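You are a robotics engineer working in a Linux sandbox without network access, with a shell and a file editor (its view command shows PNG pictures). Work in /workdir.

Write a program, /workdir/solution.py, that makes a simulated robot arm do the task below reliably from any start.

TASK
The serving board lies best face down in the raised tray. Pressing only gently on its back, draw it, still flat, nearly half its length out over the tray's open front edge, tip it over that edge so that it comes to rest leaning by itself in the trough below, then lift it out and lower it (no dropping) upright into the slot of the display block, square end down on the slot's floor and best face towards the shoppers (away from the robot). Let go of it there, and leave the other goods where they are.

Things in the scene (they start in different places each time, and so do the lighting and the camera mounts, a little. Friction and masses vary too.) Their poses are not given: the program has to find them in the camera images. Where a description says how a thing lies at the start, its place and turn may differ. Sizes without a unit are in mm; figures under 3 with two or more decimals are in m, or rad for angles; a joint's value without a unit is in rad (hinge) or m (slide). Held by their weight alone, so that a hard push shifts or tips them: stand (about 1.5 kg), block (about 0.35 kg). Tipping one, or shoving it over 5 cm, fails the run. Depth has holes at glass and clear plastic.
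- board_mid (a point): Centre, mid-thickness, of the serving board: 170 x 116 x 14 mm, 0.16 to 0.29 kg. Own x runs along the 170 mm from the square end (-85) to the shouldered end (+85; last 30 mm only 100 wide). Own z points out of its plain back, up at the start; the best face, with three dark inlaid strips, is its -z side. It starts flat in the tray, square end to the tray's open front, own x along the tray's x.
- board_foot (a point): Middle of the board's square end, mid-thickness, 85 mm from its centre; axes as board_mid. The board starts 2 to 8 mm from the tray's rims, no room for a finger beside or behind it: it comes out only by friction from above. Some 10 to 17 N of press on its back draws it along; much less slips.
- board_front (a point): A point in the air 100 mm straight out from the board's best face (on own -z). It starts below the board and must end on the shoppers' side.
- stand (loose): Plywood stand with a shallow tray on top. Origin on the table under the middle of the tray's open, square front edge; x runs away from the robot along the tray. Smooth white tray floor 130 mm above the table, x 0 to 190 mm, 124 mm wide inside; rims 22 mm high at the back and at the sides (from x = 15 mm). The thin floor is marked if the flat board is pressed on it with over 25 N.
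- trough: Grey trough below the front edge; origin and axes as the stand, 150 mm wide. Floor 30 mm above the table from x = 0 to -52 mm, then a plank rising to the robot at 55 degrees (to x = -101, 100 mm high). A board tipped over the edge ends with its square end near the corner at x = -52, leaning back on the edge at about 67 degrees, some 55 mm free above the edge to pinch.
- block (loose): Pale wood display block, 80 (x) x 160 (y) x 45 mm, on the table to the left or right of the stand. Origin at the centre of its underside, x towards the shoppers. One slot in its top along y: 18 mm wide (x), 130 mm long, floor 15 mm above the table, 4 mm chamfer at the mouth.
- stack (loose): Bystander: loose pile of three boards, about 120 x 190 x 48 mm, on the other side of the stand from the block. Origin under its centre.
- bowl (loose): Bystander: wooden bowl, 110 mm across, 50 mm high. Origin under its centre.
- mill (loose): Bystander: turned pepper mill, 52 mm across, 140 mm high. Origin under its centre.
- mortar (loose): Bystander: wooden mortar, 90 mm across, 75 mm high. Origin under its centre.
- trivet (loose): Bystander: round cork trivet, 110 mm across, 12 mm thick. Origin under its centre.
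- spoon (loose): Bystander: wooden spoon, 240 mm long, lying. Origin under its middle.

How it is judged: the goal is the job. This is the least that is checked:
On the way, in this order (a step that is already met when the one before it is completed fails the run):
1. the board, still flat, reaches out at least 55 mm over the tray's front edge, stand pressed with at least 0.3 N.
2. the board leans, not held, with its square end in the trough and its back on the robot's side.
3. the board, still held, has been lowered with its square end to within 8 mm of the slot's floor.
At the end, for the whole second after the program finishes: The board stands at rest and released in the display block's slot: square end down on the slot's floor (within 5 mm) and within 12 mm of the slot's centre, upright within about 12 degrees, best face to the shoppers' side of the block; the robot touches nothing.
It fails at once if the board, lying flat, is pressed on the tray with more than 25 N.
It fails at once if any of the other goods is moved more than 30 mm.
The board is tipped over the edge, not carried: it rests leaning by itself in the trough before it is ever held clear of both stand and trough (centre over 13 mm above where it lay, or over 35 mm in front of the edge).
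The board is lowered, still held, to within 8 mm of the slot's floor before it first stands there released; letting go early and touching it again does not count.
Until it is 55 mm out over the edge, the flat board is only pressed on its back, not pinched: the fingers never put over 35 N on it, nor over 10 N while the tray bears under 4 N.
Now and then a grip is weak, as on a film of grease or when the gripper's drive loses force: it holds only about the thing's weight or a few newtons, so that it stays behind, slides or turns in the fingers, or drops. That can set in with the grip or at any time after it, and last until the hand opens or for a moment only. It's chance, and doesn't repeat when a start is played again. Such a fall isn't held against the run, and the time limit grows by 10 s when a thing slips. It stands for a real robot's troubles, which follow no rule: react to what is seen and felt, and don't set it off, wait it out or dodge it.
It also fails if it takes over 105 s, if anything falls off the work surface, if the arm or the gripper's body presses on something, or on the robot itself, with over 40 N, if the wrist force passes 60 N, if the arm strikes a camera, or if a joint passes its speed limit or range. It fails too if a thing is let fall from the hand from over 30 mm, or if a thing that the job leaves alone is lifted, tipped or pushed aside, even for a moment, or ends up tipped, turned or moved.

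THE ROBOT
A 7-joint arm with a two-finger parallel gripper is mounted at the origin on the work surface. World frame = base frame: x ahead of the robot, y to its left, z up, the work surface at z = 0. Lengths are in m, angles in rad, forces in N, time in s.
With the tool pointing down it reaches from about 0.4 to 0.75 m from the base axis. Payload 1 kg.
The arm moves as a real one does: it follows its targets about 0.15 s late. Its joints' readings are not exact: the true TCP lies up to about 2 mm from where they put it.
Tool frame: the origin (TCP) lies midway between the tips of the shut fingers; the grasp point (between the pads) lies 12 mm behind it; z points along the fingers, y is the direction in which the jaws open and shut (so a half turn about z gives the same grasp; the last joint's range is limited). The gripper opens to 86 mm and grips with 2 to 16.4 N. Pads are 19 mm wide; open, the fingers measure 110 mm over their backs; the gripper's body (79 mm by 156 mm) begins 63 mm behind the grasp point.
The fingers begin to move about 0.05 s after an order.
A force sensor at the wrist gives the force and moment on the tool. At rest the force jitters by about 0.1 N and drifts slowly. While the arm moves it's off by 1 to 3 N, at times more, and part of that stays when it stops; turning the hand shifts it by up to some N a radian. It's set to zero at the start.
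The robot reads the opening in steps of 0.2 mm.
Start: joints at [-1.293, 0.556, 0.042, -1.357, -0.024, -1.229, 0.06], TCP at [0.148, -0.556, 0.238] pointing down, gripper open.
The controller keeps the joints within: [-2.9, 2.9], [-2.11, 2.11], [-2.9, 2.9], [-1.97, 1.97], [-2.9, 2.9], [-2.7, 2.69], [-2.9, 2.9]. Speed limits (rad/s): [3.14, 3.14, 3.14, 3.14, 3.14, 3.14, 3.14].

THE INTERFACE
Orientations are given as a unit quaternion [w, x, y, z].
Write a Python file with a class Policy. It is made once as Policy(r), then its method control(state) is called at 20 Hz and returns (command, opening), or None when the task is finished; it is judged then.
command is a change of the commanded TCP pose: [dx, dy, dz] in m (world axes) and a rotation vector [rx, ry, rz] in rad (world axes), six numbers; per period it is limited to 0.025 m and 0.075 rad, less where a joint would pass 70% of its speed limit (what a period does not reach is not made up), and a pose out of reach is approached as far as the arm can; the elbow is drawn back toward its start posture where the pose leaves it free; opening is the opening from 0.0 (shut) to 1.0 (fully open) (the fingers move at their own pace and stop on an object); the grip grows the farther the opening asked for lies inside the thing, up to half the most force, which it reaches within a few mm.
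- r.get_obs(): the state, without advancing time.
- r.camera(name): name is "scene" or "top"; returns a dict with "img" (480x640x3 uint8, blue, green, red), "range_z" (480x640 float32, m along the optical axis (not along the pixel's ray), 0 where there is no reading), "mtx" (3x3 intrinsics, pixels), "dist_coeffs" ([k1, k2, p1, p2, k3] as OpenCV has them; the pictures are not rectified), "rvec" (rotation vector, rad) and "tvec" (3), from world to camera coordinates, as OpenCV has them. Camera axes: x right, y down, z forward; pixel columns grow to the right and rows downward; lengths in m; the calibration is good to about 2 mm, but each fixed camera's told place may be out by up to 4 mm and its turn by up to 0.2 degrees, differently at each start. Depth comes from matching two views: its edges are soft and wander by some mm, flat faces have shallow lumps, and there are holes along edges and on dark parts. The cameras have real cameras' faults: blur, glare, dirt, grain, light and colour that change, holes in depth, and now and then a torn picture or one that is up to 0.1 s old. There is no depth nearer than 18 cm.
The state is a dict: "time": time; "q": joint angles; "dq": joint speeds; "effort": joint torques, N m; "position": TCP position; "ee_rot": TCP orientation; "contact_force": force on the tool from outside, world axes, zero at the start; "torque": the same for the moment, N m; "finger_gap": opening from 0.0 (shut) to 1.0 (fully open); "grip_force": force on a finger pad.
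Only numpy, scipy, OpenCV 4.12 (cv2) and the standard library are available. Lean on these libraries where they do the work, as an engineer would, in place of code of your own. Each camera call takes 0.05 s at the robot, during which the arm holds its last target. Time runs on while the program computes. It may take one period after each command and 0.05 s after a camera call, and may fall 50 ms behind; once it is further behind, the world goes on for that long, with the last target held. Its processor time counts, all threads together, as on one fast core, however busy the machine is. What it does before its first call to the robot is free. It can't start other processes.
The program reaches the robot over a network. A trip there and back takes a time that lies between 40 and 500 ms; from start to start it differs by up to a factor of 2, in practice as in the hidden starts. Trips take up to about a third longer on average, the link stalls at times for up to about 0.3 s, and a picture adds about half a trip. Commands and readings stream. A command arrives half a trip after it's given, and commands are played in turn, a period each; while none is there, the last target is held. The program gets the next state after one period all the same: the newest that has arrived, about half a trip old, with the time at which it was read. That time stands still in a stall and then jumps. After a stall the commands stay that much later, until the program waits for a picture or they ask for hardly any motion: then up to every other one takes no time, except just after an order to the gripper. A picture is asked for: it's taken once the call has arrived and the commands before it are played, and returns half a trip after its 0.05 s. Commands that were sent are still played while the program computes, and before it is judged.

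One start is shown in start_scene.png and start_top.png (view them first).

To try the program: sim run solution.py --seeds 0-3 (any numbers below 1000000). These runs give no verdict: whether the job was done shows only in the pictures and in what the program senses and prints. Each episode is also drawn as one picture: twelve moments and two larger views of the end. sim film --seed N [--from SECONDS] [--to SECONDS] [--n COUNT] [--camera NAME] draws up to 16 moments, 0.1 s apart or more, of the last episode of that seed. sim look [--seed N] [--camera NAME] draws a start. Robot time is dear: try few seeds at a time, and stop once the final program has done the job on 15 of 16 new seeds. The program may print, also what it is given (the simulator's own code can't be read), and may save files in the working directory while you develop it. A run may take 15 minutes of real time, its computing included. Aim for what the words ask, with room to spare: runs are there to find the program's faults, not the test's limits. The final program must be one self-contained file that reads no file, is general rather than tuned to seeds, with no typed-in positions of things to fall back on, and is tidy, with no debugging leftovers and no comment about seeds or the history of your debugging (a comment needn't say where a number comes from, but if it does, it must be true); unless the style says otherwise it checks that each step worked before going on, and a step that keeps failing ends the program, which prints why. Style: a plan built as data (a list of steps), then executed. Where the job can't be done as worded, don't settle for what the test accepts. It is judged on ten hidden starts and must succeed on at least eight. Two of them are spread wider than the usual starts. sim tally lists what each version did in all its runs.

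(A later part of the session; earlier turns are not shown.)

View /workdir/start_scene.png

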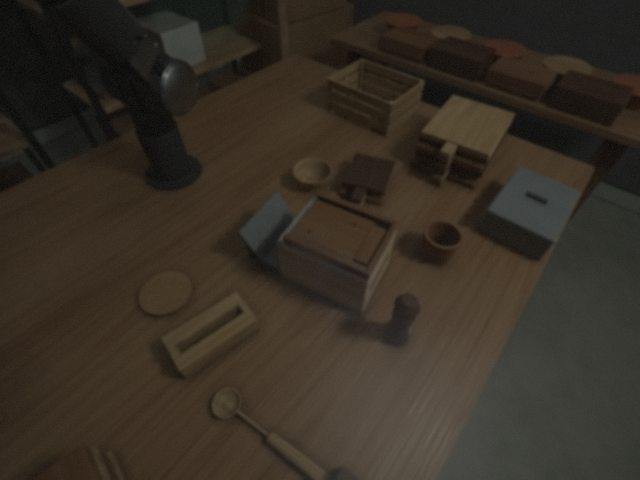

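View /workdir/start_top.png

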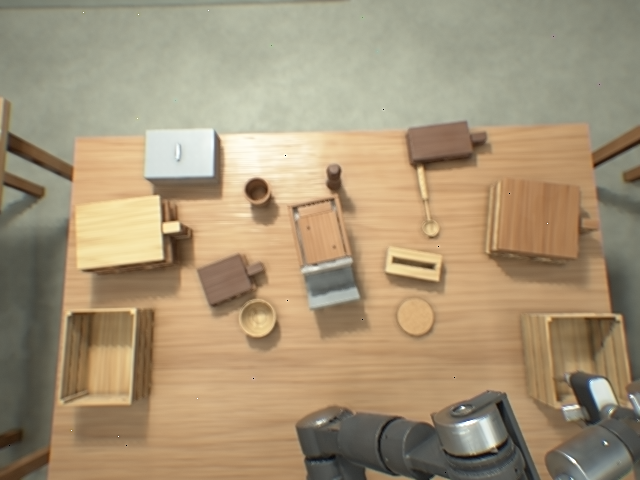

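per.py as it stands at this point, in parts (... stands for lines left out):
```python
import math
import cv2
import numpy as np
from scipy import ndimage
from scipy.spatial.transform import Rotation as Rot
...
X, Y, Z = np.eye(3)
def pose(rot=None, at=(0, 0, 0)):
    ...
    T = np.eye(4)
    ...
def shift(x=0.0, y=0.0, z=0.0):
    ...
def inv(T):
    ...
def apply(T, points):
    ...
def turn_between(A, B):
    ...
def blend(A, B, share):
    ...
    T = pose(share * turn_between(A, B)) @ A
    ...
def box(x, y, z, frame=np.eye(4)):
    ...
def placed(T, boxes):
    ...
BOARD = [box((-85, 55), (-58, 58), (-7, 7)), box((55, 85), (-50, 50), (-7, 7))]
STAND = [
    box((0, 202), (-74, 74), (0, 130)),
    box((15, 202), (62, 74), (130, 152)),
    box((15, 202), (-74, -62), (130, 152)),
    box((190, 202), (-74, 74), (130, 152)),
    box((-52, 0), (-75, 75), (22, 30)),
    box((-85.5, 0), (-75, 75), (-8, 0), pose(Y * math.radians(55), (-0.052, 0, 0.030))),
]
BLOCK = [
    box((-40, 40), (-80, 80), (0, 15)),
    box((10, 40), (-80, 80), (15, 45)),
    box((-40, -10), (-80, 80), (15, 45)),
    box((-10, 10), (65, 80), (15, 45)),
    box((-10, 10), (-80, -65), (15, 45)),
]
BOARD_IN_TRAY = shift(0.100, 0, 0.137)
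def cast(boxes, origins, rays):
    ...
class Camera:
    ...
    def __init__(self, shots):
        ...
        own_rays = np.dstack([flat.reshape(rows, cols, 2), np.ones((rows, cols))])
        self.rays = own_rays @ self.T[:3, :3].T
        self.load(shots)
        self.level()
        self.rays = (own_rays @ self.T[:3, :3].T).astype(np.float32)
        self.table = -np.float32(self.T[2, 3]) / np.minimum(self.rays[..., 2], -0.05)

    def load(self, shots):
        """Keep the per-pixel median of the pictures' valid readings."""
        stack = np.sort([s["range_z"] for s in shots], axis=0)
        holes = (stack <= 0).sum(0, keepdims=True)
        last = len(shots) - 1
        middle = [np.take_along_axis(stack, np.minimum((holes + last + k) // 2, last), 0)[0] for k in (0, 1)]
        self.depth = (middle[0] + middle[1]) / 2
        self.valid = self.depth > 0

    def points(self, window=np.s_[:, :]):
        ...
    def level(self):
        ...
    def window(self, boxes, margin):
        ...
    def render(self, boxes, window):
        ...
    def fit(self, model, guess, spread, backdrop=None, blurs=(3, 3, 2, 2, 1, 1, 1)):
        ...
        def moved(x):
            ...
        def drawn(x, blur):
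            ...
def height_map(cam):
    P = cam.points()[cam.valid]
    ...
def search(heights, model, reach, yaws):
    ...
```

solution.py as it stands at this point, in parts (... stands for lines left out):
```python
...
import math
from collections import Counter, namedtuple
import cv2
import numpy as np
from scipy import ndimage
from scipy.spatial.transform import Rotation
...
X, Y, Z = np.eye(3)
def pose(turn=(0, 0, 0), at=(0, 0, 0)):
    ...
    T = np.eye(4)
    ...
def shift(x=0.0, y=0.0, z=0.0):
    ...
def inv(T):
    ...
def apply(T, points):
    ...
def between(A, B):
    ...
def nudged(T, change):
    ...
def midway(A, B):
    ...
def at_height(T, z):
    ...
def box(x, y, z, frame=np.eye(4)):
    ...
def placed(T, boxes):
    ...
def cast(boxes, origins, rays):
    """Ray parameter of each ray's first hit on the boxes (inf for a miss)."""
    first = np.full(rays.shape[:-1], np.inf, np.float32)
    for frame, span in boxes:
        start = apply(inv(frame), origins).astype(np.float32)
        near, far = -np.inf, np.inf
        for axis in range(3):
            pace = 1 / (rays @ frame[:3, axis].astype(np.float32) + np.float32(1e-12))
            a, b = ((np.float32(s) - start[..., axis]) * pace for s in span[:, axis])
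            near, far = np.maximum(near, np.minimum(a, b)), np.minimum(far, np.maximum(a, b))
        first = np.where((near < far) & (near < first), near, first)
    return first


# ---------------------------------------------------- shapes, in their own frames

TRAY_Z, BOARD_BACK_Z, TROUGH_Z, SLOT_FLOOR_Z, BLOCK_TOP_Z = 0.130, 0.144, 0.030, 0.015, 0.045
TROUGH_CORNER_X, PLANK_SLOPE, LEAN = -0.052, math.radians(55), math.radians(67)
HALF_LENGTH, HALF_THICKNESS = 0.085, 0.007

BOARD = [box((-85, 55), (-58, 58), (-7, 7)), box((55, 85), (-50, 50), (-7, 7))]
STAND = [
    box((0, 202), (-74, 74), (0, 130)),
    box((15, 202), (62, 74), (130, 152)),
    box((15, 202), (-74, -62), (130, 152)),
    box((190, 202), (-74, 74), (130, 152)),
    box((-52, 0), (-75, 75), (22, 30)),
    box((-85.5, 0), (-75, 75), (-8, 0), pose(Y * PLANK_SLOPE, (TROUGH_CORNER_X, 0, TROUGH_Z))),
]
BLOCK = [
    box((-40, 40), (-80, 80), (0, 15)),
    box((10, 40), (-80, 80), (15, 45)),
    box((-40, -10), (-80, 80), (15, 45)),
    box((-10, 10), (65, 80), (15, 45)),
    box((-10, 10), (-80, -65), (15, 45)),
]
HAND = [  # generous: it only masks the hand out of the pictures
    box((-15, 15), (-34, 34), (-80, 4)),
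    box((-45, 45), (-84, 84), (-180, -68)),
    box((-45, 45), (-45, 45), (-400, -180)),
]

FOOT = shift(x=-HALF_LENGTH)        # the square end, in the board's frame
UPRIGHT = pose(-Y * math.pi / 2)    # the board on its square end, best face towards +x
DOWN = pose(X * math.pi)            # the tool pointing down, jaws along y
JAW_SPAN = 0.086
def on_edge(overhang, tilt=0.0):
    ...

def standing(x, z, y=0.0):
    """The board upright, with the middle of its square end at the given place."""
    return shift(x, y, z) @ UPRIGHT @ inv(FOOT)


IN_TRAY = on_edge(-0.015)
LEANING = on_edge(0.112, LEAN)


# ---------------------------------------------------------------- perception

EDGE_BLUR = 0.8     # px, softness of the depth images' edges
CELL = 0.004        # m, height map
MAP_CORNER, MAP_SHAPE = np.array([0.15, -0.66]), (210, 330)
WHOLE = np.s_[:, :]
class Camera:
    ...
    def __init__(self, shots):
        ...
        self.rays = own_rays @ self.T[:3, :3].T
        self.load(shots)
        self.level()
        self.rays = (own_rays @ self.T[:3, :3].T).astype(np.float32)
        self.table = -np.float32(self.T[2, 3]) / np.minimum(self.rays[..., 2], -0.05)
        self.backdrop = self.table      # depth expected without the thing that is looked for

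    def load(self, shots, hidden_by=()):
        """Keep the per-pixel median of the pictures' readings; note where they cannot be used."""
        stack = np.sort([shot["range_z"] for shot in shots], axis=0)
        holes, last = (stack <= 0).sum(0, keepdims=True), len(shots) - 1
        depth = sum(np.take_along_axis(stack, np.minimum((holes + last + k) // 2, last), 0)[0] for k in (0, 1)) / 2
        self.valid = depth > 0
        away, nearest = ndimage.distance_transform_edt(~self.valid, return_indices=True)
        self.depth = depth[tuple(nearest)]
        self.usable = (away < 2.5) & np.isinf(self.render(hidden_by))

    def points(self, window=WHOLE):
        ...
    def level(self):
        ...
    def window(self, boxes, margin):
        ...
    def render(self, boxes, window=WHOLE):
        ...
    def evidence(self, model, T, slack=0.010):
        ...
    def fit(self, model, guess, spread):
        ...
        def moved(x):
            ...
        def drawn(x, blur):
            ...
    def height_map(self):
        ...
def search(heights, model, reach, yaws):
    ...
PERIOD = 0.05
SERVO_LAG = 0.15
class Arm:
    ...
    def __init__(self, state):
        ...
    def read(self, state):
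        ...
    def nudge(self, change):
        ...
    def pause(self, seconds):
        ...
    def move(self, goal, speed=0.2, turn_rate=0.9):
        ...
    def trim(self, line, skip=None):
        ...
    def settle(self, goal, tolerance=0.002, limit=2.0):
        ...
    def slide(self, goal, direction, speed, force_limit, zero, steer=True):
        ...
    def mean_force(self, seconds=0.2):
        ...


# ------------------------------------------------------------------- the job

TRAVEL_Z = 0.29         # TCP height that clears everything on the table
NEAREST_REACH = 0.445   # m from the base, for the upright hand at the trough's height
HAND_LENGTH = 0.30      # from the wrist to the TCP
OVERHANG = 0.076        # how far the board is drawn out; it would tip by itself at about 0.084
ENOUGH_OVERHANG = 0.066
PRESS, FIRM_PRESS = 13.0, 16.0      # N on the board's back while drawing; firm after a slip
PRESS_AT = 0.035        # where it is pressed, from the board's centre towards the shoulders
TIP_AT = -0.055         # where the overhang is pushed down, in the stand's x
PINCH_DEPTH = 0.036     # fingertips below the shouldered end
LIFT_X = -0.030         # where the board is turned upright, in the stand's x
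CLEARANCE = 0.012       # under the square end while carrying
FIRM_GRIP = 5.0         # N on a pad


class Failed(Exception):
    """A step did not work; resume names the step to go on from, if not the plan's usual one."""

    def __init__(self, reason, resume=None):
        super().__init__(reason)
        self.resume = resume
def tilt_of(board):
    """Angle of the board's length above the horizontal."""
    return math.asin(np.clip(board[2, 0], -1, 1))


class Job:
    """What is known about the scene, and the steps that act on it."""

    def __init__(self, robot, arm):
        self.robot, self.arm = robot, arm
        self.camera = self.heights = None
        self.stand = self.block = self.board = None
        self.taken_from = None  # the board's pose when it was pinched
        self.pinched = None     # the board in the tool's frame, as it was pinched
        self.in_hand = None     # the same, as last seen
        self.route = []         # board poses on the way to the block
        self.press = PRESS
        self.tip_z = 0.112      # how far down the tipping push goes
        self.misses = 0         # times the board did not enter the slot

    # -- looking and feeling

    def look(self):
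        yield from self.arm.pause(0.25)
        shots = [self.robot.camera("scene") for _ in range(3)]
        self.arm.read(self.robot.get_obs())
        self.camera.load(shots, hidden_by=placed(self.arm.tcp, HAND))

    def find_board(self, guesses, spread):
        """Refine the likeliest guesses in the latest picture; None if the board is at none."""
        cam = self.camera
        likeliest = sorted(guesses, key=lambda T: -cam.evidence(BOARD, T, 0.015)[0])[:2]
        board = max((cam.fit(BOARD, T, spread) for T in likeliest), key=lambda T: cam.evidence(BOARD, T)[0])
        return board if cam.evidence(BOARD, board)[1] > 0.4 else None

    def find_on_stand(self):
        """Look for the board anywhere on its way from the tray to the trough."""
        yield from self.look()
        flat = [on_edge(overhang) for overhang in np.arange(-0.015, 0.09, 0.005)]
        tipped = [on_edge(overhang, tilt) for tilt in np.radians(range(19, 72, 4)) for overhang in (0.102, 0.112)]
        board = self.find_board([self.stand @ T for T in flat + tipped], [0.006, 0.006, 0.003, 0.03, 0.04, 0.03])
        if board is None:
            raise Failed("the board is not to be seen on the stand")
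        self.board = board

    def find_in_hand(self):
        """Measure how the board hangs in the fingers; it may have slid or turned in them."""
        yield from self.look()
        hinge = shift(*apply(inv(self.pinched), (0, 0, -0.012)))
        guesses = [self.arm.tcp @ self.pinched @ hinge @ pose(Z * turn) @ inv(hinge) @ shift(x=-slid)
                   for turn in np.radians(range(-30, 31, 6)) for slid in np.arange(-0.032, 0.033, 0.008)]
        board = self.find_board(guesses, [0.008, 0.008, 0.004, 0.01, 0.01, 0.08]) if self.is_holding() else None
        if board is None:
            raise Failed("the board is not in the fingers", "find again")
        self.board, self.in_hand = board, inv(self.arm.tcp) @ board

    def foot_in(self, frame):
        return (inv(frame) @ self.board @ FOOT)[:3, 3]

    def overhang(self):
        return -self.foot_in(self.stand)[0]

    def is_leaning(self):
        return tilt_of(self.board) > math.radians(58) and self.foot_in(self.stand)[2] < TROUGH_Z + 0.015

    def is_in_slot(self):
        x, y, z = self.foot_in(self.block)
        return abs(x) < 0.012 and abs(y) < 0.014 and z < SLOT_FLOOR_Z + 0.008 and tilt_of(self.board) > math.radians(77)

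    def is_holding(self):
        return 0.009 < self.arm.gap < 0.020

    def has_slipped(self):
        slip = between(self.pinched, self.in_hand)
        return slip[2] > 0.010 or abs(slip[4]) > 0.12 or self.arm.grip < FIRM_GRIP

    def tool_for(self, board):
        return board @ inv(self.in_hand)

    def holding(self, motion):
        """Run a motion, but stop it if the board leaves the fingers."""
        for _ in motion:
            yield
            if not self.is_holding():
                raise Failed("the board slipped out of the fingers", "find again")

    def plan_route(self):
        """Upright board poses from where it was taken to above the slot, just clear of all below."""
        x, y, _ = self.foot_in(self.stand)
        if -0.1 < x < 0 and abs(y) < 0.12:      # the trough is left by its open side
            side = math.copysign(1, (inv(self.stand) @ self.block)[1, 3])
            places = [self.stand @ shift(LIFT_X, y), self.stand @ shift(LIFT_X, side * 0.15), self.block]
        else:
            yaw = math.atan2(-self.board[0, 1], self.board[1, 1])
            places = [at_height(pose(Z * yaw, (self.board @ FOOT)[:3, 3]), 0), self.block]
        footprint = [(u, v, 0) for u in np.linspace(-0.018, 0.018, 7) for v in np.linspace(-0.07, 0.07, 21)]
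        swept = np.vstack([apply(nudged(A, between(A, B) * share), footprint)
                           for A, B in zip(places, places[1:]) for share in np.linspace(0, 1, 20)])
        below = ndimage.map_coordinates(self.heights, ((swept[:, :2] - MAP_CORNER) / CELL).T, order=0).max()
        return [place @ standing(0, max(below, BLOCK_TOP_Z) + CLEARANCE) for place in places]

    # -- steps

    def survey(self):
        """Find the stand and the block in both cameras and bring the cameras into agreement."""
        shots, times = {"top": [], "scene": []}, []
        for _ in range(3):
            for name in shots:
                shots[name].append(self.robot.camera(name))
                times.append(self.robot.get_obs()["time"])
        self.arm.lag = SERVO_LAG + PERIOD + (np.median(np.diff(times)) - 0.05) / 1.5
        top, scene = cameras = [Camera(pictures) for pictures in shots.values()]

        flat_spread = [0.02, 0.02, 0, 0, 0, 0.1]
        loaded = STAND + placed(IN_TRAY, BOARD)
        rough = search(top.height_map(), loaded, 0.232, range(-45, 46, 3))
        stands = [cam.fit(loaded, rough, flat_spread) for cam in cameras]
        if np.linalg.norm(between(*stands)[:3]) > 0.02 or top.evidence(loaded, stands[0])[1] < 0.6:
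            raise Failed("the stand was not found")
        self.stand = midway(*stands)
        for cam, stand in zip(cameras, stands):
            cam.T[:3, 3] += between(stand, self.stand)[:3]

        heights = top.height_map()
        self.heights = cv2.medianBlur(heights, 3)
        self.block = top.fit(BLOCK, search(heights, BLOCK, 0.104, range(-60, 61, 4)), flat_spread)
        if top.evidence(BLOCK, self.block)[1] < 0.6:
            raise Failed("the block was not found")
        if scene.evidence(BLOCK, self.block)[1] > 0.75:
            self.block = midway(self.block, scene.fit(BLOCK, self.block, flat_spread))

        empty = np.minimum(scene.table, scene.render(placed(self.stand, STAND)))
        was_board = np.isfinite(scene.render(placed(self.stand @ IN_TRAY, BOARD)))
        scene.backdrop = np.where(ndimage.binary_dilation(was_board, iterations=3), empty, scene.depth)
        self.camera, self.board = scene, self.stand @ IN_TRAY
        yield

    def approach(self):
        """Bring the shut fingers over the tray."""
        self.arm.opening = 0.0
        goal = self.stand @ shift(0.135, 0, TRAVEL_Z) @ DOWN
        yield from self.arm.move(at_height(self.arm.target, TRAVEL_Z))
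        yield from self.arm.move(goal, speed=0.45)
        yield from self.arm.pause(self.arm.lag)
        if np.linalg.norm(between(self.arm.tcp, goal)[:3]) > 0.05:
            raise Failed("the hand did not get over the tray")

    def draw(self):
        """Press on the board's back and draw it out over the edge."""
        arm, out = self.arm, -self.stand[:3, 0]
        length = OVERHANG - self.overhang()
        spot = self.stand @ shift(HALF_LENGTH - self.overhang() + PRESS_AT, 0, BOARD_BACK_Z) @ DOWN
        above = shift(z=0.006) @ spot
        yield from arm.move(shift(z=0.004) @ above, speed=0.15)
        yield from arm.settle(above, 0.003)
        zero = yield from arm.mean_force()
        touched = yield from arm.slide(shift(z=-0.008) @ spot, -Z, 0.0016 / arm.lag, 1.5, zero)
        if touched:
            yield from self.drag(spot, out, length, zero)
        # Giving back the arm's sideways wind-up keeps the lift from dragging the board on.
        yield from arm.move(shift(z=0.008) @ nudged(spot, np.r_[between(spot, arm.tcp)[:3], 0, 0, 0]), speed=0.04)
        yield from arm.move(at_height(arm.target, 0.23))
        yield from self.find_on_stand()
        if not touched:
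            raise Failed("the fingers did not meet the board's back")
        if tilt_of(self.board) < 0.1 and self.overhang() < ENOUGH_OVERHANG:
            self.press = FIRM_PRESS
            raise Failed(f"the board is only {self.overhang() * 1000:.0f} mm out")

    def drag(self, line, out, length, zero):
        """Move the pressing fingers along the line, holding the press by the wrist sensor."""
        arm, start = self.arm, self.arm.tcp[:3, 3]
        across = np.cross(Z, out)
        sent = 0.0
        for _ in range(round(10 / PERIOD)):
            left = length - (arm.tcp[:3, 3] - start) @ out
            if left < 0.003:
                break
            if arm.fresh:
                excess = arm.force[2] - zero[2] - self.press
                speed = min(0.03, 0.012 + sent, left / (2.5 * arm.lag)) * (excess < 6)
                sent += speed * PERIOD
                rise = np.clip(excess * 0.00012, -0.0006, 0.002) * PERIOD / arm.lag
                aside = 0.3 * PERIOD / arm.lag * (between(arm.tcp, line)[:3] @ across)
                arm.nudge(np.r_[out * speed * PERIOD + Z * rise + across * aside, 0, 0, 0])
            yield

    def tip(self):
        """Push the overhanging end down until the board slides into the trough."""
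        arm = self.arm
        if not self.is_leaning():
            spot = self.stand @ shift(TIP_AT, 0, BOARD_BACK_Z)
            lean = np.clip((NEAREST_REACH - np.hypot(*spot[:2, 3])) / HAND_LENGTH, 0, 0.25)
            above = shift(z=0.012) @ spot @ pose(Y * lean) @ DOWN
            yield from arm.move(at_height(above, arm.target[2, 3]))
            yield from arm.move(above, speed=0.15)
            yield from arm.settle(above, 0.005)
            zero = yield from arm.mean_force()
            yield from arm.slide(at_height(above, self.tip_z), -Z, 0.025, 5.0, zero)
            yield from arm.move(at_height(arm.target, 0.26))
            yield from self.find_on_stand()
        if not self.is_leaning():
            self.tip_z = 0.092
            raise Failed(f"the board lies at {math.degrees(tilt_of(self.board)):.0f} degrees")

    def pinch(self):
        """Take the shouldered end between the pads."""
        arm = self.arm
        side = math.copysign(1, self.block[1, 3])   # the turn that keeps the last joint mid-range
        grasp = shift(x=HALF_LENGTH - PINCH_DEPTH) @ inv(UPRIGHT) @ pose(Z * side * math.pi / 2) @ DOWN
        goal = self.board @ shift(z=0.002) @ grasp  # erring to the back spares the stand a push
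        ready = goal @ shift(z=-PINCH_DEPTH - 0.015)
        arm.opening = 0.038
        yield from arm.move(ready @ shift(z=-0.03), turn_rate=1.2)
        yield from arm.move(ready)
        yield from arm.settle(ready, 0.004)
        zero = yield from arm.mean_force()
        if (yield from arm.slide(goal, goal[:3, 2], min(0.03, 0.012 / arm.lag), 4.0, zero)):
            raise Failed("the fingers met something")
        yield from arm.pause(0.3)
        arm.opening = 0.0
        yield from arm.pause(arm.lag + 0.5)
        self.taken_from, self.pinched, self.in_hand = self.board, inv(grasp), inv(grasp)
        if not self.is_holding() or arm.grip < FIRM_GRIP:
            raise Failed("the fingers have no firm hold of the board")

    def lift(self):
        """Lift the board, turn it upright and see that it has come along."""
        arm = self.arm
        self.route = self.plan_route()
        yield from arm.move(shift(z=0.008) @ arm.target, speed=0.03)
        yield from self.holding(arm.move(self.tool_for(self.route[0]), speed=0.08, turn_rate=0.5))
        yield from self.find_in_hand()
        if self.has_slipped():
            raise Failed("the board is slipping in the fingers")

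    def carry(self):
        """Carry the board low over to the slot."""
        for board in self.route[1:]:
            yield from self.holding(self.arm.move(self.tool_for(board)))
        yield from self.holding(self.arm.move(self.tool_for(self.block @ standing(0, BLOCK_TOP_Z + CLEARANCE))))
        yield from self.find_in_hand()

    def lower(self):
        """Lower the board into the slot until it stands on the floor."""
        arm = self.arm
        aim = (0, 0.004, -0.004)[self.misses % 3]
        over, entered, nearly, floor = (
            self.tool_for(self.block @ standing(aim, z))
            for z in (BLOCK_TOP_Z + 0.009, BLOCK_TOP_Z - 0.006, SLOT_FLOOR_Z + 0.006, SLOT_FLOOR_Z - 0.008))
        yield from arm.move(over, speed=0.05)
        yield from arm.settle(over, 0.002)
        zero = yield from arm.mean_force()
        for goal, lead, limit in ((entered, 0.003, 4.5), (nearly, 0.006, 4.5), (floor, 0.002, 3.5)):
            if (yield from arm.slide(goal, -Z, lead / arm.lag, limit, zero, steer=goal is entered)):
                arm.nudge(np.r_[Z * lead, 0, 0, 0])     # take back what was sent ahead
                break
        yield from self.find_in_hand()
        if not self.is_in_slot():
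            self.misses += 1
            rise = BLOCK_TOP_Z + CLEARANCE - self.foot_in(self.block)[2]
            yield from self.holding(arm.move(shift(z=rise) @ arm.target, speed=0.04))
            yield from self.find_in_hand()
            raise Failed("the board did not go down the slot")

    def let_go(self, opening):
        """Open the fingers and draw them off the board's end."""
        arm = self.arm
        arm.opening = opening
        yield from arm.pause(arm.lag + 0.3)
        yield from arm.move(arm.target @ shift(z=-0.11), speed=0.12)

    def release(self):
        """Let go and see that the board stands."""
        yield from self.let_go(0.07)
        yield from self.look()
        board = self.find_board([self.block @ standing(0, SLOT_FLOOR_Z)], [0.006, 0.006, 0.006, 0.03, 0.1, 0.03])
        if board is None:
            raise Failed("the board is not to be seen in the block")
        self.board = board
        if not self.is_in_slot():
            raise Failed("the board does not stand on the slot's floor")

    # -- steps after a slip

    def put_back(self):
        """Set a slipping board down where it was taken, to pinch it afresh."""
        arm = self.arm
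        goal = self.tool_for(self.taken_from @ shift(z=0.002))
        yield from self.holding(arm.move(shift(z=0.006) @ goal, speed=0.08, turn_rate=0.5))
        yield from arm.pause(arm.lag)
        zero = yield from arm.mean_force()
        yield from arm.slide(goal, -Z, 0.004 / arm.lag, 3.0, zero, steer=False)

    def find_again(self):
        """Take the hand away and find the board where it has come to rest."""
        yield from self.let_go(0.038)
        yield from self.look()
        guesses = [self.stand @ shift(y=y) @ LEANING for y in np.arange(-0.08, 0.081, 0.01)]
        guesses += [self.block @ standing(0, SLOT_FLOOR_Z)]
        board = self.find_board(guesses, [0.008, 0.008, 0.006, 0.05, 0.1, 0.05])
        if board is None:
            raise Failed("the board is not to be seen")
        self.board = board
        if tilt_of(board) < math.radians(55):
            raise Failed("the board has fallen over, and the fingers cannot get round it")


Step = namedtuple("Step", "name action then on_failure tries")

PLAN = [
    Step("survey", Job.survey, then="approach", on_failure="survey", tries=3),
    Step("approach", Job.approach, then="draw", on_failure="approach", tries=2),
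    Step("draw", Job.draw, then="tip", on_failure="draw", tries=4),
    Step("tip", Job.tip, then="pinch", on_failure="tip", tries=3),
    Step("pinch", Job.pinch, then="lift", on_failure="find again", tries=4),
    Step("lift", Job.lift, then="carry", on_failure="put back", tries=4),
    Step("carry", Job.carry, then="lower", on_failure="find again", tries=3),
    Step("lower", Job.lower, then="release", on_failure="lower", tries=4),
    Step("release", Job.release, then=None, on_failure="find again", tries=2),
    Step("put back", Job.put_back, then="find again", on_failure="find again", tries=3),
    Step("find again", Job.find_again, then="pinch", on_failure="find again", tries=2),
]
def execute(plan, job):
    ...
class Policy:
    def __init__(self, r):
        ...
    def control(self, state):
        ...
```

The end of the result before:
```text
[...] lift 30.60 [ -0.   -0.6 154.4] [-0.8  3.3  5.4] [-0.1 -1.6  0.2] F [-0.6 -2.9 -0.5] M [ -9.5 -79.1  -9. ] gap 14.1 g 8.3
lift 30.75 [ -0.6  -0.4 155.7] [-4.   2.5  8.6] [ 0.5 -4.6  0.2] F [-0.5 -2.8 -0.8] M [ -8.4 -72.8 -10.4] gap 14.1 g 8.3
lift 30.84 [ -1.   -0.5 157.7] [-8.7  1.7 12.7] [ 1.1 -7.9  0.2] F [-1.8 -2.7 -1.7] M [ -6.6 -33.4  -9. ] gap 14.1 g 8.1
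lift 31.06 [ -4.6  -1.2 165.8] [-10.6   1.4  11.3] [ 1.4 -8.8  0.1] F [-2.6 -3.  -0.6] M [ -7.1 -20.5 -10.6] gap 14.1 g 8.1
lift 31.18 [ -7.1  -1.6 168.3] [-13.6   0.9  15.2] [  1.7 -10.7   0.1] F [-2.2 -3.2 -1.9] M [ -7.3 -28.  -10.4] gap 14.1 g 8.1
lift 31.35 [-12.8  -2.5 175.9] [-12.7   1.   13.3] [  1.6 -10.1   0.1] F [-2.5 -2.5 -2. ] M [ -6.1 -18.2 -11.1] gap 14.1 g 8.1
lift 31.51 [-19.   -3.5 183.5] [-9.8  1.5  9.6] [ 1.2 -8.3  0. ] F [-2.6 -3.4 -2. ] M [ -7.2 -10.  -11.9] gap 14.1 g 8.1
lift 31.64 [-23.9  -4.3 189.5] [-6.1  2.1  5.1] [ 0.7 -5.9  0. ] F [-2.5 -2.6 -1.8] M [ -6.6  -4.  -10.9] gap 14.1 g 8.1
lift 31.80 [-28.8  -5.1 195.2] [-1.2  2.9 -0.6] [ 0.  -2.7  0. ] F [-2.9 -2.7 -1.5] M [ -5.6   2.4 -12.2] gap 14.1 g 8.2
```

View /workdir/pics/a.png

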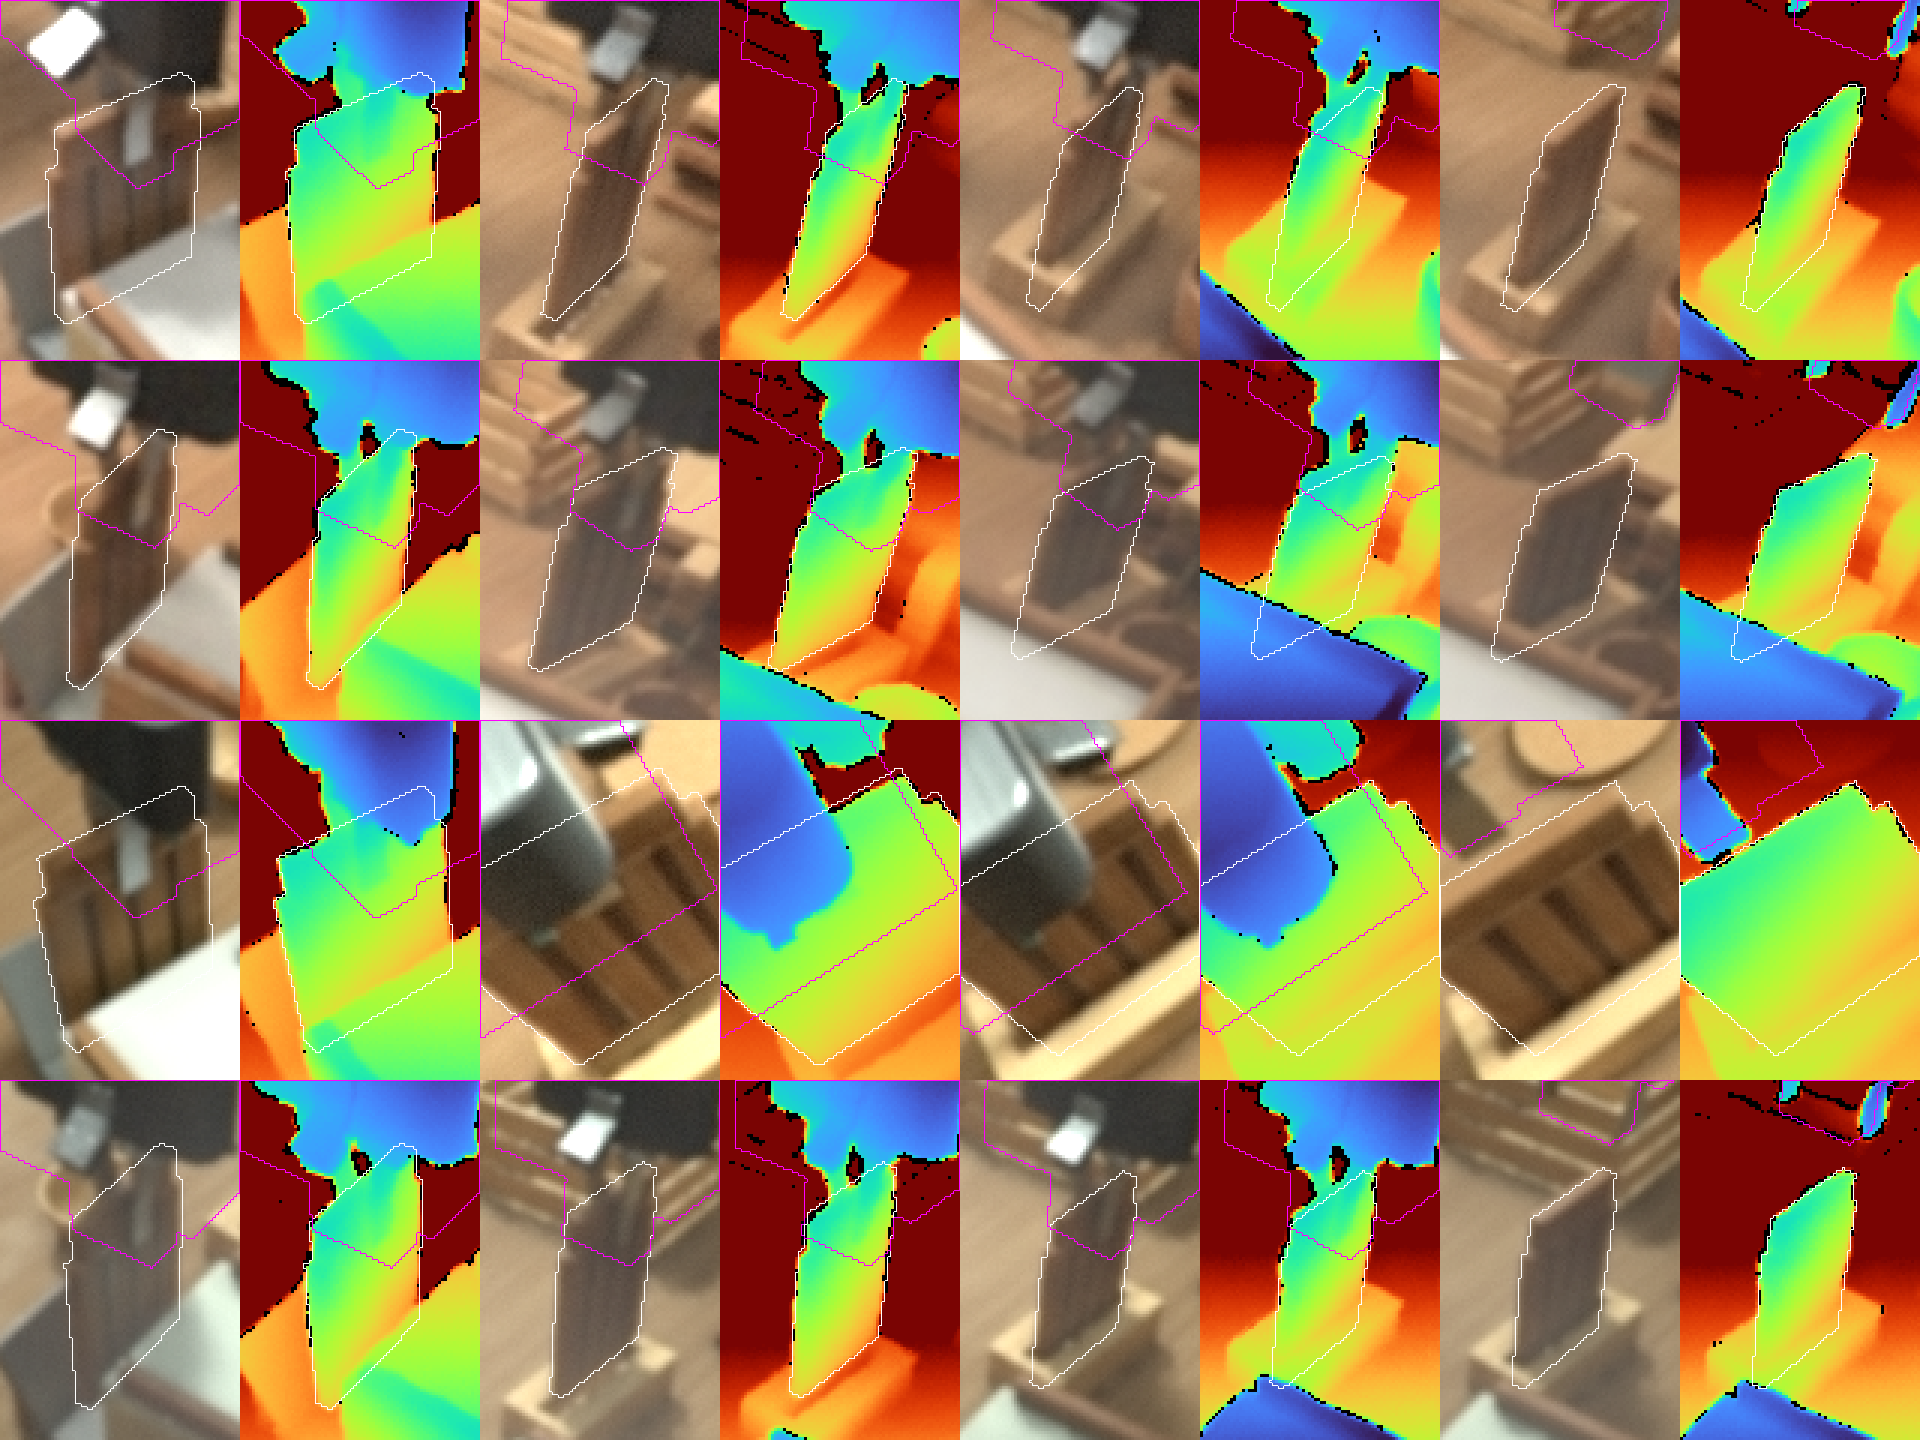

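```bash
cd /workdir; python3 - <<'E'
s=open('solution.py').read()
def rep(a,b):
    global s
    assert s.count(a)==1,a
    s=s.replace(a,b)
rep('''    def load(self, shots, hidden_by=()):
        """Keep the per-pixel median of the pictures' readings; note where they cannot be used."""''','''    def load(self, shots):
        """Keep the per-pixel median of the pictures' readings, with thin holes filled."""''')
rep('''        self.usable = (away < 2.5) & np.isinf(self.render(hidden_by))
''','''        self.usable = away < 2.5

    def ignore(self, boxes):
        """Leave out the pixels that show something inside the boxes."""
        win = self.window(boxes, 0)
        P = self.T[:3, 3] + self.rays[win] * self.depth[win][..., None]
        for frame, (lo, hi) in boxes:
            own = apply(inv(frame), P)
            self.usable[win] &= ~((own > lo) & (own < hi)).all(-1)
''')
rep('''        self.camera.load(shots, hidden_by=placed(self.arm.tcp, HAND))''','''        self.camera.load(shots)
        self.camera.ignore(placed(self.arm.tcp, HAND))''')
rep('''    box((-15, 15), (-34, 34), (-80, 4)),
    box((-45, 45), (-84, 84), (-180, -68)),
    box((-45, 45), (-45, 45), (-400, -180)),
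''','''    box((-15, 15), (-40, 40), (-70, 4)),
    box((-50, 50), (-90, 90), (-180, -68)),
''')
rep("PRESS, FIRM_PRESS =","FIRST_PRESS = 7.0       # N until the hand moves: the arm's joint friction adds to it as it starts\nPRESS, FIRM_PRESS =")
rep("OVERHANG = 0.076 ","OVERHANG = 0.075 ")
rep("zero[2] - self.press","zero[2] - (self.press if left < length - 0.001 else FIRST_PRESS)")
rep("(excess < 6)","(arm.force[2] - zero[2] < MOST_PRESS)")
rep("PRESS_AT =","MOST_PRESS = 19.0       # N; above this the draw waits for the press to ease\nPRESS_AT =")
rep("PRESS, FIRM_PRESS = 13.0, 16.0 ","PRESS, FIRM_PRESS = 13.0, 15.5 ")
open('solution.py','w').write(s)
E
cat > ev.py <<'E'
import sys,pickle,glob,numpy as np,time
from solution import *
import solution
np.set_printoptions(precision=1,suppress=True,linewidth=200)
for f in sorted(glob.glob('data/r*.pkl')):
    D=pickle.load(open(f,'rb'));c=Camera.__new__(Camera);c.__dict__=D['cam']
    j=Job(None,None);j.camera=c
    zc=[l[1]['position'][2] for l in D['log'] if l[0]=='lower']
    if not zc: continue
    out=[]
    for L in D['looks']:
        if L['tag'] in('lift','carry','lower'):
            c.load([{'range_z':L['depth']*L['valid']}]);c.ignore(placed(L['tcp'],HAND))
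            b=j.find_board(L['g'],L['sp']);h=inv(L['tcp'])@b@FOOT
            out.append('%s %s'%(L['tag'],np.r_[h[0,3],h[1,3],h[2,3]-(zc[-1]-.015),h[0,0]*.0573]*1000))
    print(f,*out)
E
python3 ev.py
```

```text
data/r471_-85.pkl lift [ 0.9 -2.1  1.4 -0.1] carry [ 1.4 -2.  -0.3 -0.1] lower [ 1.1 -0.7  1.4 -0.2]
data/r501_114.pkl lift [-0.3 -4.7  1.4  0. ] carry [ 1.8 -3.4  0.7 -0.6] lower [ 3.1 -2.8  1.4 -0.9]
data/r529_53.pkl lift [0.2 0.1 0.4 0.3] carry [ 1.7  2.1 -0.9  0.1] lower [ 1.8  1.7  0.9 -0.5]
data/r530_133.pkl lift [-1.3 -2.2  1.8  0.5] carry [-2.8 -1.2  2.   1.8] lower [-1.7 -2.2  1.7  0.9]
data/r532_-80.pkl lift [-0.6 -1.6  1.4  0.4] carry [ 0.2 -0.9  0.3 -0.2] lower [-1.3 -0.1  2.1  0.4]
data/r538_-12.pkl lift [-1.3  1.1  1.2  0.7] carry [0.7 1.4 0.6 1.1] lower [-5.6  3.2  2.6  3.9]
data/r541_113.pkl lift [ 1.8 -0.2  1.4 -0.3] carry [ 5.3  0.  -0.4 -1.7] lower [ 2.3  0.   0.9 -0.5]
```

```bash
cd /workdir; python3 - <<'E'
s=open('solution.py').read()
def rep(a,b):
    global s
    assert s.count(a)==1,a
    s=s.replace(a,b)
def sec(a,b,new):
    global s
    i=s.index(a);j=s.index(b,i);s=s[:i]+new+s[j:]
sec('    def find_in_hand','    def foot_in','''    def find_in_hand(self):
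        """Measure how the board hangs in the fingers; it may have slid or turned in them."""
        yield from self.look()
        unmoved, pads = self.arm.tcp @ self.pinched, shift(*apply(inv(self.pinched), (0, 0, -0.012)))
        guesses = [unmoved @ pads @ pose(Z * turn) @ inv(pads) @ shift(x=-slid)
                   for turn in np.radians(range(-30, 31, 6)) for slid in np.arange(-0.032, 0.033, 0.008)]
        board = self.find_board(guesses, [0.008, 0.008, 0.004, 0.01, 0.01, 0.08]) if self.is_holding() else None
        if board is None:
            raise Failed("the board is not in the fingers", "find again")
        moved = between(unmoved, board)
        if np.linalg.norm(moved[3:]) < TURNED:      # then the joints know its angles better than the camera
            board = self.camera.fit(BOARD, shift(*moved[:3]) @ unmoved, [0.008, 0.003, 0.004, 0.005, 0.005, 0.005])
        self.board, self.in_hand = board, inv(self.arm.tcp) @ board

''')
sec('    def has_slipped','    def tool_for','''    def has_slipped(self):
        slip = between(self.pinched, self.in_hand)
        return slip[2] > SLID or np.linalg.norm(slip[3:]) > TURNED or self.arm.grip < FIRM_GRIP

''')
sec('    def holding','    # -- steps\n','''    def holding(self, motion):
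        """Run a motion, but stop it if the board leaves the fingers."""
        while self.is_holding():
            try:
                next(motion)
            except StopIteration as end:
                return end.value
            yield
        raise Failed("the board slipped out of the fingers", "find again")

    def move_board(self, board, **pace):
        yield from self.holding(self.arm.move(self.tool_for(board), **pace))

    def plan_route(self):
        """Board poses from above where it is taken to above the slot, just clear of all below."""
        x, y, _ = self.foot_in(self.stand)
        if -0.1 < x < 0 and abs(y) < 0.12:
            # In the trough it keeps a slight lean, so that after a slip it leans on the edge again.
            # It leaves by the open side, high enough to clear the block even if it has slid.
            side = math.copysign(1, (inv(self.stand) @ self.block)[1, 3])
            stops = [(self.stand @ shift(LIFT_X, y), 0, pose(Y * SAFE_LEAN)),
                     (self.stand @ shift(LIFT_X, side * 0.15), 0.018, pose())]
        else:
            yaw = math.atan2(-self.board[0, 1], self.board[1, 1])
            stops = [(at_height(pose(Z * yaw, (self.board @ FOOT)[:3, 3]), 0), 0, pose())]
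        stops.append((self.block, 0.004, pose()))
        footprint = [(u, v, 0) for u in np.linspace(-0.018, 0.018, 7) for v in np.linspace(-0.07, 0.07, 21)]
        swept = np.vstack([apply(nudged(a[0], between(a[0], b[0]) * share), footprint)
                           for a, b in zip(stops, stops[1:]) for share in np.linspace(0, 1, 20)])
        below = ndimage.map_coordinates(self.heights, ((swept[:, :2] - MAP_CORNER) / CELL).T, order=0).max()
        height = max(below, BLOCK_TOP_Z) + CLEARANCE
        return [place @ shift(z=height + extra) @ lean @ standing(0, 0) for place, extra, lean in stops]

''')
rep("yield from self.holding(arm.move(self.tool_for(self.route[0]), speed=0.08, turn_rate=0.5))","yield from self.move_board(self.route[0], speed=0.08, turn_rate=0.5)")
sec('    def carry','    def let_go','''    def carry(self):
        """Carry the board low over to the slot."""
        for board in self.route[1:]:
            yield from self.move_board(board)
        yield from self.find_in_hand()
        if self.has_slipped():
            yield from self.hang_over_slot()

    def hang_over_slot(self):
        """Raise the board clear of the block, straighten it over the slot and measure it again."""
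        clear = BLOCK_TOP_Z + CLEARANCE + 0.06 * abs(self.board[2, 1])
        yield from self.move_board(shift(z=max(0, clear - self.foot_in(self.block)[2])) @ self.board, speed=0.06)
        yield from self.move_board(self.block @ standing(0, clear), speed=0.08, turn_rate=0.5)
        yield from self.find_in_hand()

    def lower(self):
        """Lower the board into the slot until it stands on the floor."""
        arm = self.arm
        aim = (0, 0, 0.004, -0.004)[self.misses % 4]
        over, entered, nearly, floor = (
            self.tool_for(self.block @ standing(aim, z))
            for z in (BLOCK_TOP_Z + 0.009, BLOCK_TOP_Z - 0.006, SLOT_FLOOR_Z + 0.007, SLOT_FLOOR_Z - 0.008))
        yield from self.holding(arm.move(over, speed=0.05))
        yield from self.holding(arm.settle(over, 0.002))
        zero = yield from arm.mean_force()
        # Each stretch: where to, how far the command may run ahead of the reading, the force that ends it.
        for goal, lead, limit in ((entered, 0.003, 4.5), (nearly, 0.006, 4.5), (floor, 0.002, 3.5)):
            if (yield from self.holding(arm.slide(goal, -Z, lead / arm.lag, limit, zero, steer=goal is entered))):
                arm.nudge(np.r_[Z * lead, 0, 0, 0])
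                break
        yield from self.find_in_hand()
        if not self.is_in_slot():
            self.misses += 1
            yield from self.hang_over_slot()
            raise Failed("the board did not go down the slot")

''')
sec('    def put_back','Step = namedtuple','''    def put_back(self):
        """Set a slipping board down where it was taken, to pinch it afresh."""
        arm, rest = self.arm, self.taken_from @ shift(z=0.002)
        yield from self.move_board(shift(z=0.008) @ rest, speed=0.08, turn_rate=0.5)
        yield from arm.pause(arm.lag)
        zero = yield from arm.mean_force()
        yield from self.holding(arm.slide(self.tool_for(rest), -Z, 0.004 / arm.lag, 3.0, zero, steer=False))

    def find_again(self):
        """Take the hand away and find the board: in the trough, in the slot or below where it was lost."""
        lost_at = self.arm.tcp @ self.pinched @ FOOT
        below = at_height(pose(Z * math.atan2(-lost_at[0, 1], lost_at[1, 1]), lost_at[:3, 3]), 0)
        yield from self.let_go(0.05)
        yield from self.look()
        guesses = [self.stand @ shift(-0.1 / math.tan(tilt) - 0.007, y, TROUGH_Z) @ pose(-Y * tilt) @ inv(FOOT)
                   for y in np.arange(-0.08, 0.081, 0.01) for tilt in np.radians([67, 72, 77])]
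        guesses += [self.block @ shift(z=SLOT_FLOOR_Z) @ pose(Y * lean) @ standing(0, 0) for lean in (-0.12, 0, 0.12)]
        guesses += [below @ standing(x, z, y) for x in (-0.015, 0, 0.015) for y in np.arange(-0.09, 0.091, 0.015)
                    for z in (0, TROUGH_Z, BLOCK_TOP_Z)]
        board = self.find_board(guesses, [0.008, 0.008, 0.006, 0.05, 0.1, 0.08])
        if board is None or tilt_of(board) < math.radians(55):
            raise Failed("the board does not stand or lean anywhere that the fingers can get round it")
        self.board = board


''')
sec('LIFT_X =','CLEARANCE =','''LIFT_X = -0.036         # where the square end is lifted and carried, in the stand's x
SAFE_LEAN = 0.17        # from upright, while it hangs over the trough
''')
rep("FIRM_GRIP = 5.0         # N on a pad\n","FIRM_GRIP = 5.0         # N on a pad\nSLID, TURNED = 0.009, 0.09      # movement in the fingers that counts as a slip\n")
rep("LEANING = on_edge(0.112, LEAN)\n","")
rep("TROUGH_CORNER_X, PLANK_SLOPE, LEAN = -0.052, math.radians(55), math.radians(67)","TROUGH_CORNER_X, PLANK_SLOPE = -0.052, math.radians(55)")
rep('''        ready = goal @ shift(z=-PINCH_DEPTH - 0.015)
''','''        ready = goal @ shift(z=-PINCH_DEPTH - 0.015)
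        self.taken_from, self.pinched, self.in_hand = self.board, inv(grasp), inv(grasp)
''')
rep('''0.5)
        self.taken_from, self.pinched, self.in_hand = self.board, inv(grasp), inv(grasp)
''','''0.5)
''')
rep('''        """Open the fingers and draw them off the board's end."""
        arm = self.arm
        arm.opening = opening
        yield from arm.pause(arm.lag + 0.3)
        yield from arm.move(arm.target @ shift(z=-0.11), speed=0.12)
''','''        """Open the fingers and draw them off the board's end, out of the camera's way."""
        arm = self.arm
        arm.opening = opening
        yield from arm.pause(arm.lag + 0.3)
        yield from arm.move(arm.target @ shift(z=-np.clip(TRAVEL_Z - 0.02 - arm.tcp[2, 3], 0, 0.12)), speed=0.12)
''')
rep('tries=4),\n    Step("release"','tries=5),\n    Step("release"')
open('solution.py','w').write(s)
E
cat > inject.py <<'E'

_P2=Policy
class Policy(_P2):
    k=0
    def control(s,st):
        o=super().control(st)
        tag,n0,n,gap=INJ
        if _D['tag']==tag or s.k>n0: s.k+=1
        if o is not None and n0<s.k<=n0+n: o=(o[0],gap/86)
        return o
E
cat > inj.sh <<'E'
(cat solution.py devtail.py inject.py; echo "INJ=$2") > dev2.py; sim run dev2.py --seeds $1
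E
sh inj.sh 7 "('lift',22,10,17)"; sh inj.sh 8 "('lower',25,10,17)"; sh inj.sh 9 "('carry',8,10,17)"
```

```text
seed 7: ran (68.98 s, 1.96 s of it while the program computed)
  peaks (forces smoothed over 0.04 s; joint_speed as a share of its limit): {'wrist_N': 13.08, 'joint_speed': 0.35}
  printed:
    [survey] t=1.9 lag 0.31 stand [525.9 122.6  -6.3] block [528.3 361.3  -5.6] Fzmax 0.0
    [draw] t=16.9 foot/stand [-79.8   2.8 136.7  -0.3  -0.   -0.2] ev 2553/0.94 Fzmax 12.4
    [tip] t=23.1 foot/stand [-78.4   2.   66.8  -0.2 -42.5  -0.1] ev 733/0.85 Fzmax 1.4
    Step 'tip' failed: the board lies at 42 degrees.
    [tip] t=30.2 foot/stand [-48.7   2.2  29.3   0.2 -67.    0. ] ev 518/0.82 Fzmax 0.9
    [pinch] t=36.6 gap 14.1 grip 8.2 Fzmax 2.4
    [lift] t=38.7 foot/block [ -16.4 -218.7   30.6    0.5    9.4   -0.9] inhand [-33.4  18.9  -3.1  -0.2  -0.2   0. ] grip 0.0 ev 866/0.85 Fzmax 2.9
    Step 'lift' failed: the board is slipping in the fingers.
    [put back] t=39.2 Fzmax 0.9
    Step 'put back' failed: the board slipped out of the fingers.
    [find again] t=41.7 foot/stand [-37.3  12.6  30.   -0.2 -72.4   0.6] ev 546/0.82 Fzmax 3.3
    [pinch] t=46.7 gap 14.1 grip 8.2 Fzmax 1.3
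    [lift] t=48.8 foot/block [ -13.6 -227.    64.2    0.7    9.6   -0.6] inhand [ 0.6  0.2 -0.7  0.1 -0.  -0.2] grip 8.2 ev 1115/0.87 Fzmax -0.2
    [carry] t=51.5 foot/block [ 2.2 -2.9 72.4  0.4 -0.7  0.3] inhand [ 4.9  0.5 -1.3  0.5 -0.6 -0.1] grip 8.2 ev 1112/0.85 Fzmax -0.8
    [lower] t=57.8 foot/block [ 0.1 -2.  62.5  0.5 -0.2 -0. ] inhand [ 4.8 -0.4 -1.6  0.7 -0.2  0.1] grip 8.2 ev 1045/0.84 Fzmax 5.9
    Step 'lower' failed: the board did not go down the slot.
    [lower] t=64.4 foot/block [ 0.1 -0.9 10.8  0.1  0.2 -0. ] inhand [-1.4 -0.9 -1.3  0.7  0.1  0. ] grip 8.2 ev 848/0.87 Fzmax 7.3
    [release] t=67.5 foot/block [-0.1 -3.  12.8 -1.3 -0.1  0.5] inhand [-1.4 -0.9 -1.3  0.7  0.1  0. ] grip 0.0 ev 1009/0.87 Fzmax 7.4
    Done: the board stands in the display block.
    data/r525_122.pkl q4min -1.80 q7 -1.23 0.50
seed 7 drawn, picture: /workdir/pics/film_17_7.png
1 run
seed 8: ran (69.63 s, 2.08 s of it while the program computed)
  peaks (forces smoothed over 0.04 s; joint_speed as a share of its limit): {'wrist_N': 18.54, 'joint_speed': 0.33}
  printed:
    [survey] t=2.0 lag 0.31 stand [511.9 106.5   6.5] block [ 492.  -236.3   -5.6] Fzmax 0.0
    [draw] t=16.8 foot/stand [-78.9   1.5 136.8  -0.1   0.1  -0.5] ev 2543/0.93 Fzmax 19.2
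    [tip] t=23.7 foot/stand [-80.2   0.7  69.3  -0.9 -40.6  -0.4] ev 1102/0.90 Fzmax 1.3
    Step 'tip' failed: the board lies at 41 degrees.
    [tip] t=31.2 foot/stand [-48.6   1.7  30.5   0.1 -67.   -0.4] ev 418/0.78 Fzmax 1.4
    [pinch] t=37.7 gap 14.1 grip 8.2 Fzmax 1.9
    [lift] t=39.8 foot/block [-46.5 333.   65.3  -1.6   9.9  12.5] inhand [ 2.   0.2 -2.3  0.4  0.1  0.1] grip 8.2 ev 955/0.84 Fzmax 2.2
    [carry] t=43.7 foot/block [-1.  -6.3 66.5 -0.8  0.4  0.2] inhand [ 1.3 -0.7 -1.5  0.6  0.3  0.4] grip 8.2 ev 3299/0.91 Fzmax -1.7
    [lower] t=45.9 foot/block [-1.  -6.3 66.5 -0.8  0.4  0.2] inhand [ 1.3 -0.7 -1.5  0.6  0.3  0.4] grip 0.0 ev 3299/0.91 Fzmax 0.6
    Step 'lower' failed: the board slipped out of the fingers.
    [find again] t=48.8 foot/stand [ -58.9 -344.7   14.    -9.1  -88.2   -9.7] ev 3023/0.94 Fzmax 5.0
    [pinch] t=54.1 gap 14.1 grip 8.2 Fzmax 1.8
    [lift] t=56.3 foot/block [  2.5 -10.6  63.1  -0.9   0.4   0.5] inhand [-0.4  1.3 -1.6  0.5  0.2  0.4] grip 8.2 ev 3294/0.91 Fzmax 0.0
    [carry] t=57.9 foot/block [-0.1 -6.6 67.9 -0.6  0.2 -0.1] inhand [-0.2  0.3 -1.8  0.4  0.3  0.5] grip 8.2 ev 3378/0.91 Fzmax -2.0
    [lower] t=64.8 foot/block [ 0.2  1.3 13.1  0.2 -0.2  0.2] inhand [ 0.1  2.3 -2.   0.7  0.1  0.3] grip 8.2 ev 2484/0.92 Fzmax 3.9
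    [release] t=68.2 foot/block [ 0.1  1.1 13.2 -0.2 -0.1  0.3] inhand [ 0.1  2.3 -2.   0.7  0.1  0.3] grip 0.0 ev 3029/0.93 Fzmax 3.6
    Done: the board stands in the display block.
    data/r511_106.pkl q4min -1.85 q7 0.05 1.72
seed 8 drawn, picture: /workdir/pics/film_18_8.png
1 run
seed 9: ran (65.0 s, 1.77 s of it while the program computed)
  peaks (forces smoothed over 0.04 s; joint_speed as a share of its limit): {'wrist_N': 12.71, 'joint_speed': 0.34}
  printed:
    [survey] t=1.9 lag 0.31 stand [555.  118.5  10.3] block [ 530.4 -195.5    3.3] Fzmax 0.0
    [draw] t=16.7 foot/stand [-77.    1.3 136.   -0.6  -0.2  -0.6] ev 2649/0.94 Fzmax 12.8
    [tip] t=23.1 foot/stand [-80.   -0.3  68.3  -0.8 -41.2  -0.2] ev 1403/0.90 Fzmax 1.1
    Step 'tip' failed: the board lies at 41 degrees.
    [tip] t=30.4 foot/stand [-50.5  -1.4  29.8  -0.9 -66.5   0.7] ev 253/0.71 Fzmax 0.8
    [pinch] t=37.0 gap 14.1 grip 8.2 Fzmax 1.5
    [lift] t=39.1 foot/block [  9.8 302.6  65.4  -1.   10.    7.3] inhand [ 2.1  0.5 -2.9  0.3  0.1 -0.1] grip 8.2 ev 583/0.76 Fzmax 2.3
    [carry] t=40.4 foot/block [  9.8 302.6  65.4  -1.   10.    7.3] inhand [ 2.1  0.5 -2.9  0.3  0.1 -0.1] grip 0.0 ev 583/0.76 Fzmax 0.5
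    Step 'carry' failed: the board slipped out of the fingers.
    [find again] t=42.7 foot/stand [-31.6 -44.4  26.1  -2.4 -90.3  -2.5] ev 1447/0.89 Fzmax 0.7
    [pinch] t=47.9 gap 14.1 grip 8.2 Fzmax 2.3
    [lift] t=49.9 foot/block [ 13.8 259.7  66.   -1.1   9.9   7.2] inhand [ 2.5  0.9 -1.7  0.3  0.1  0. ] grip 8.2 ev 636/0.77 Fzmax 2.9
    [carry] t=53.1 foot/block [-1.7 -4.8 66.8 -0.4  0.4 -0.3] inhand [ 1.8  0.6 -1.1  0.1  0.4 -0. ] grip 8.2 ev 2611/0.90 Fzmax -0.8
    [lower] t=60.3 foot/block [ 0.2 -1.1 13.  -0.3  0.1  0.5] inhand [ 1.   0.9 -1.1  0.6  0.4  0.1] grip 8.2 ev 1941/0.93 Fzmax 7.5
    [release] t=63.5 foot/block [ 0.  -1.  12.4 -0.1  0.   0.7] inhand [ 1.   0.9 -1.1  0.6  0.4  0.1] grip 0.0 ev 2660/0.93 Fzmax 9.3
    Done: the board stands in the display block.
    data/r554_118.pkl q4min -1.73 q7 0.05 1.70
seed 9 drawn, picture: /workdir/pics/film_19_9.png
1 run
```

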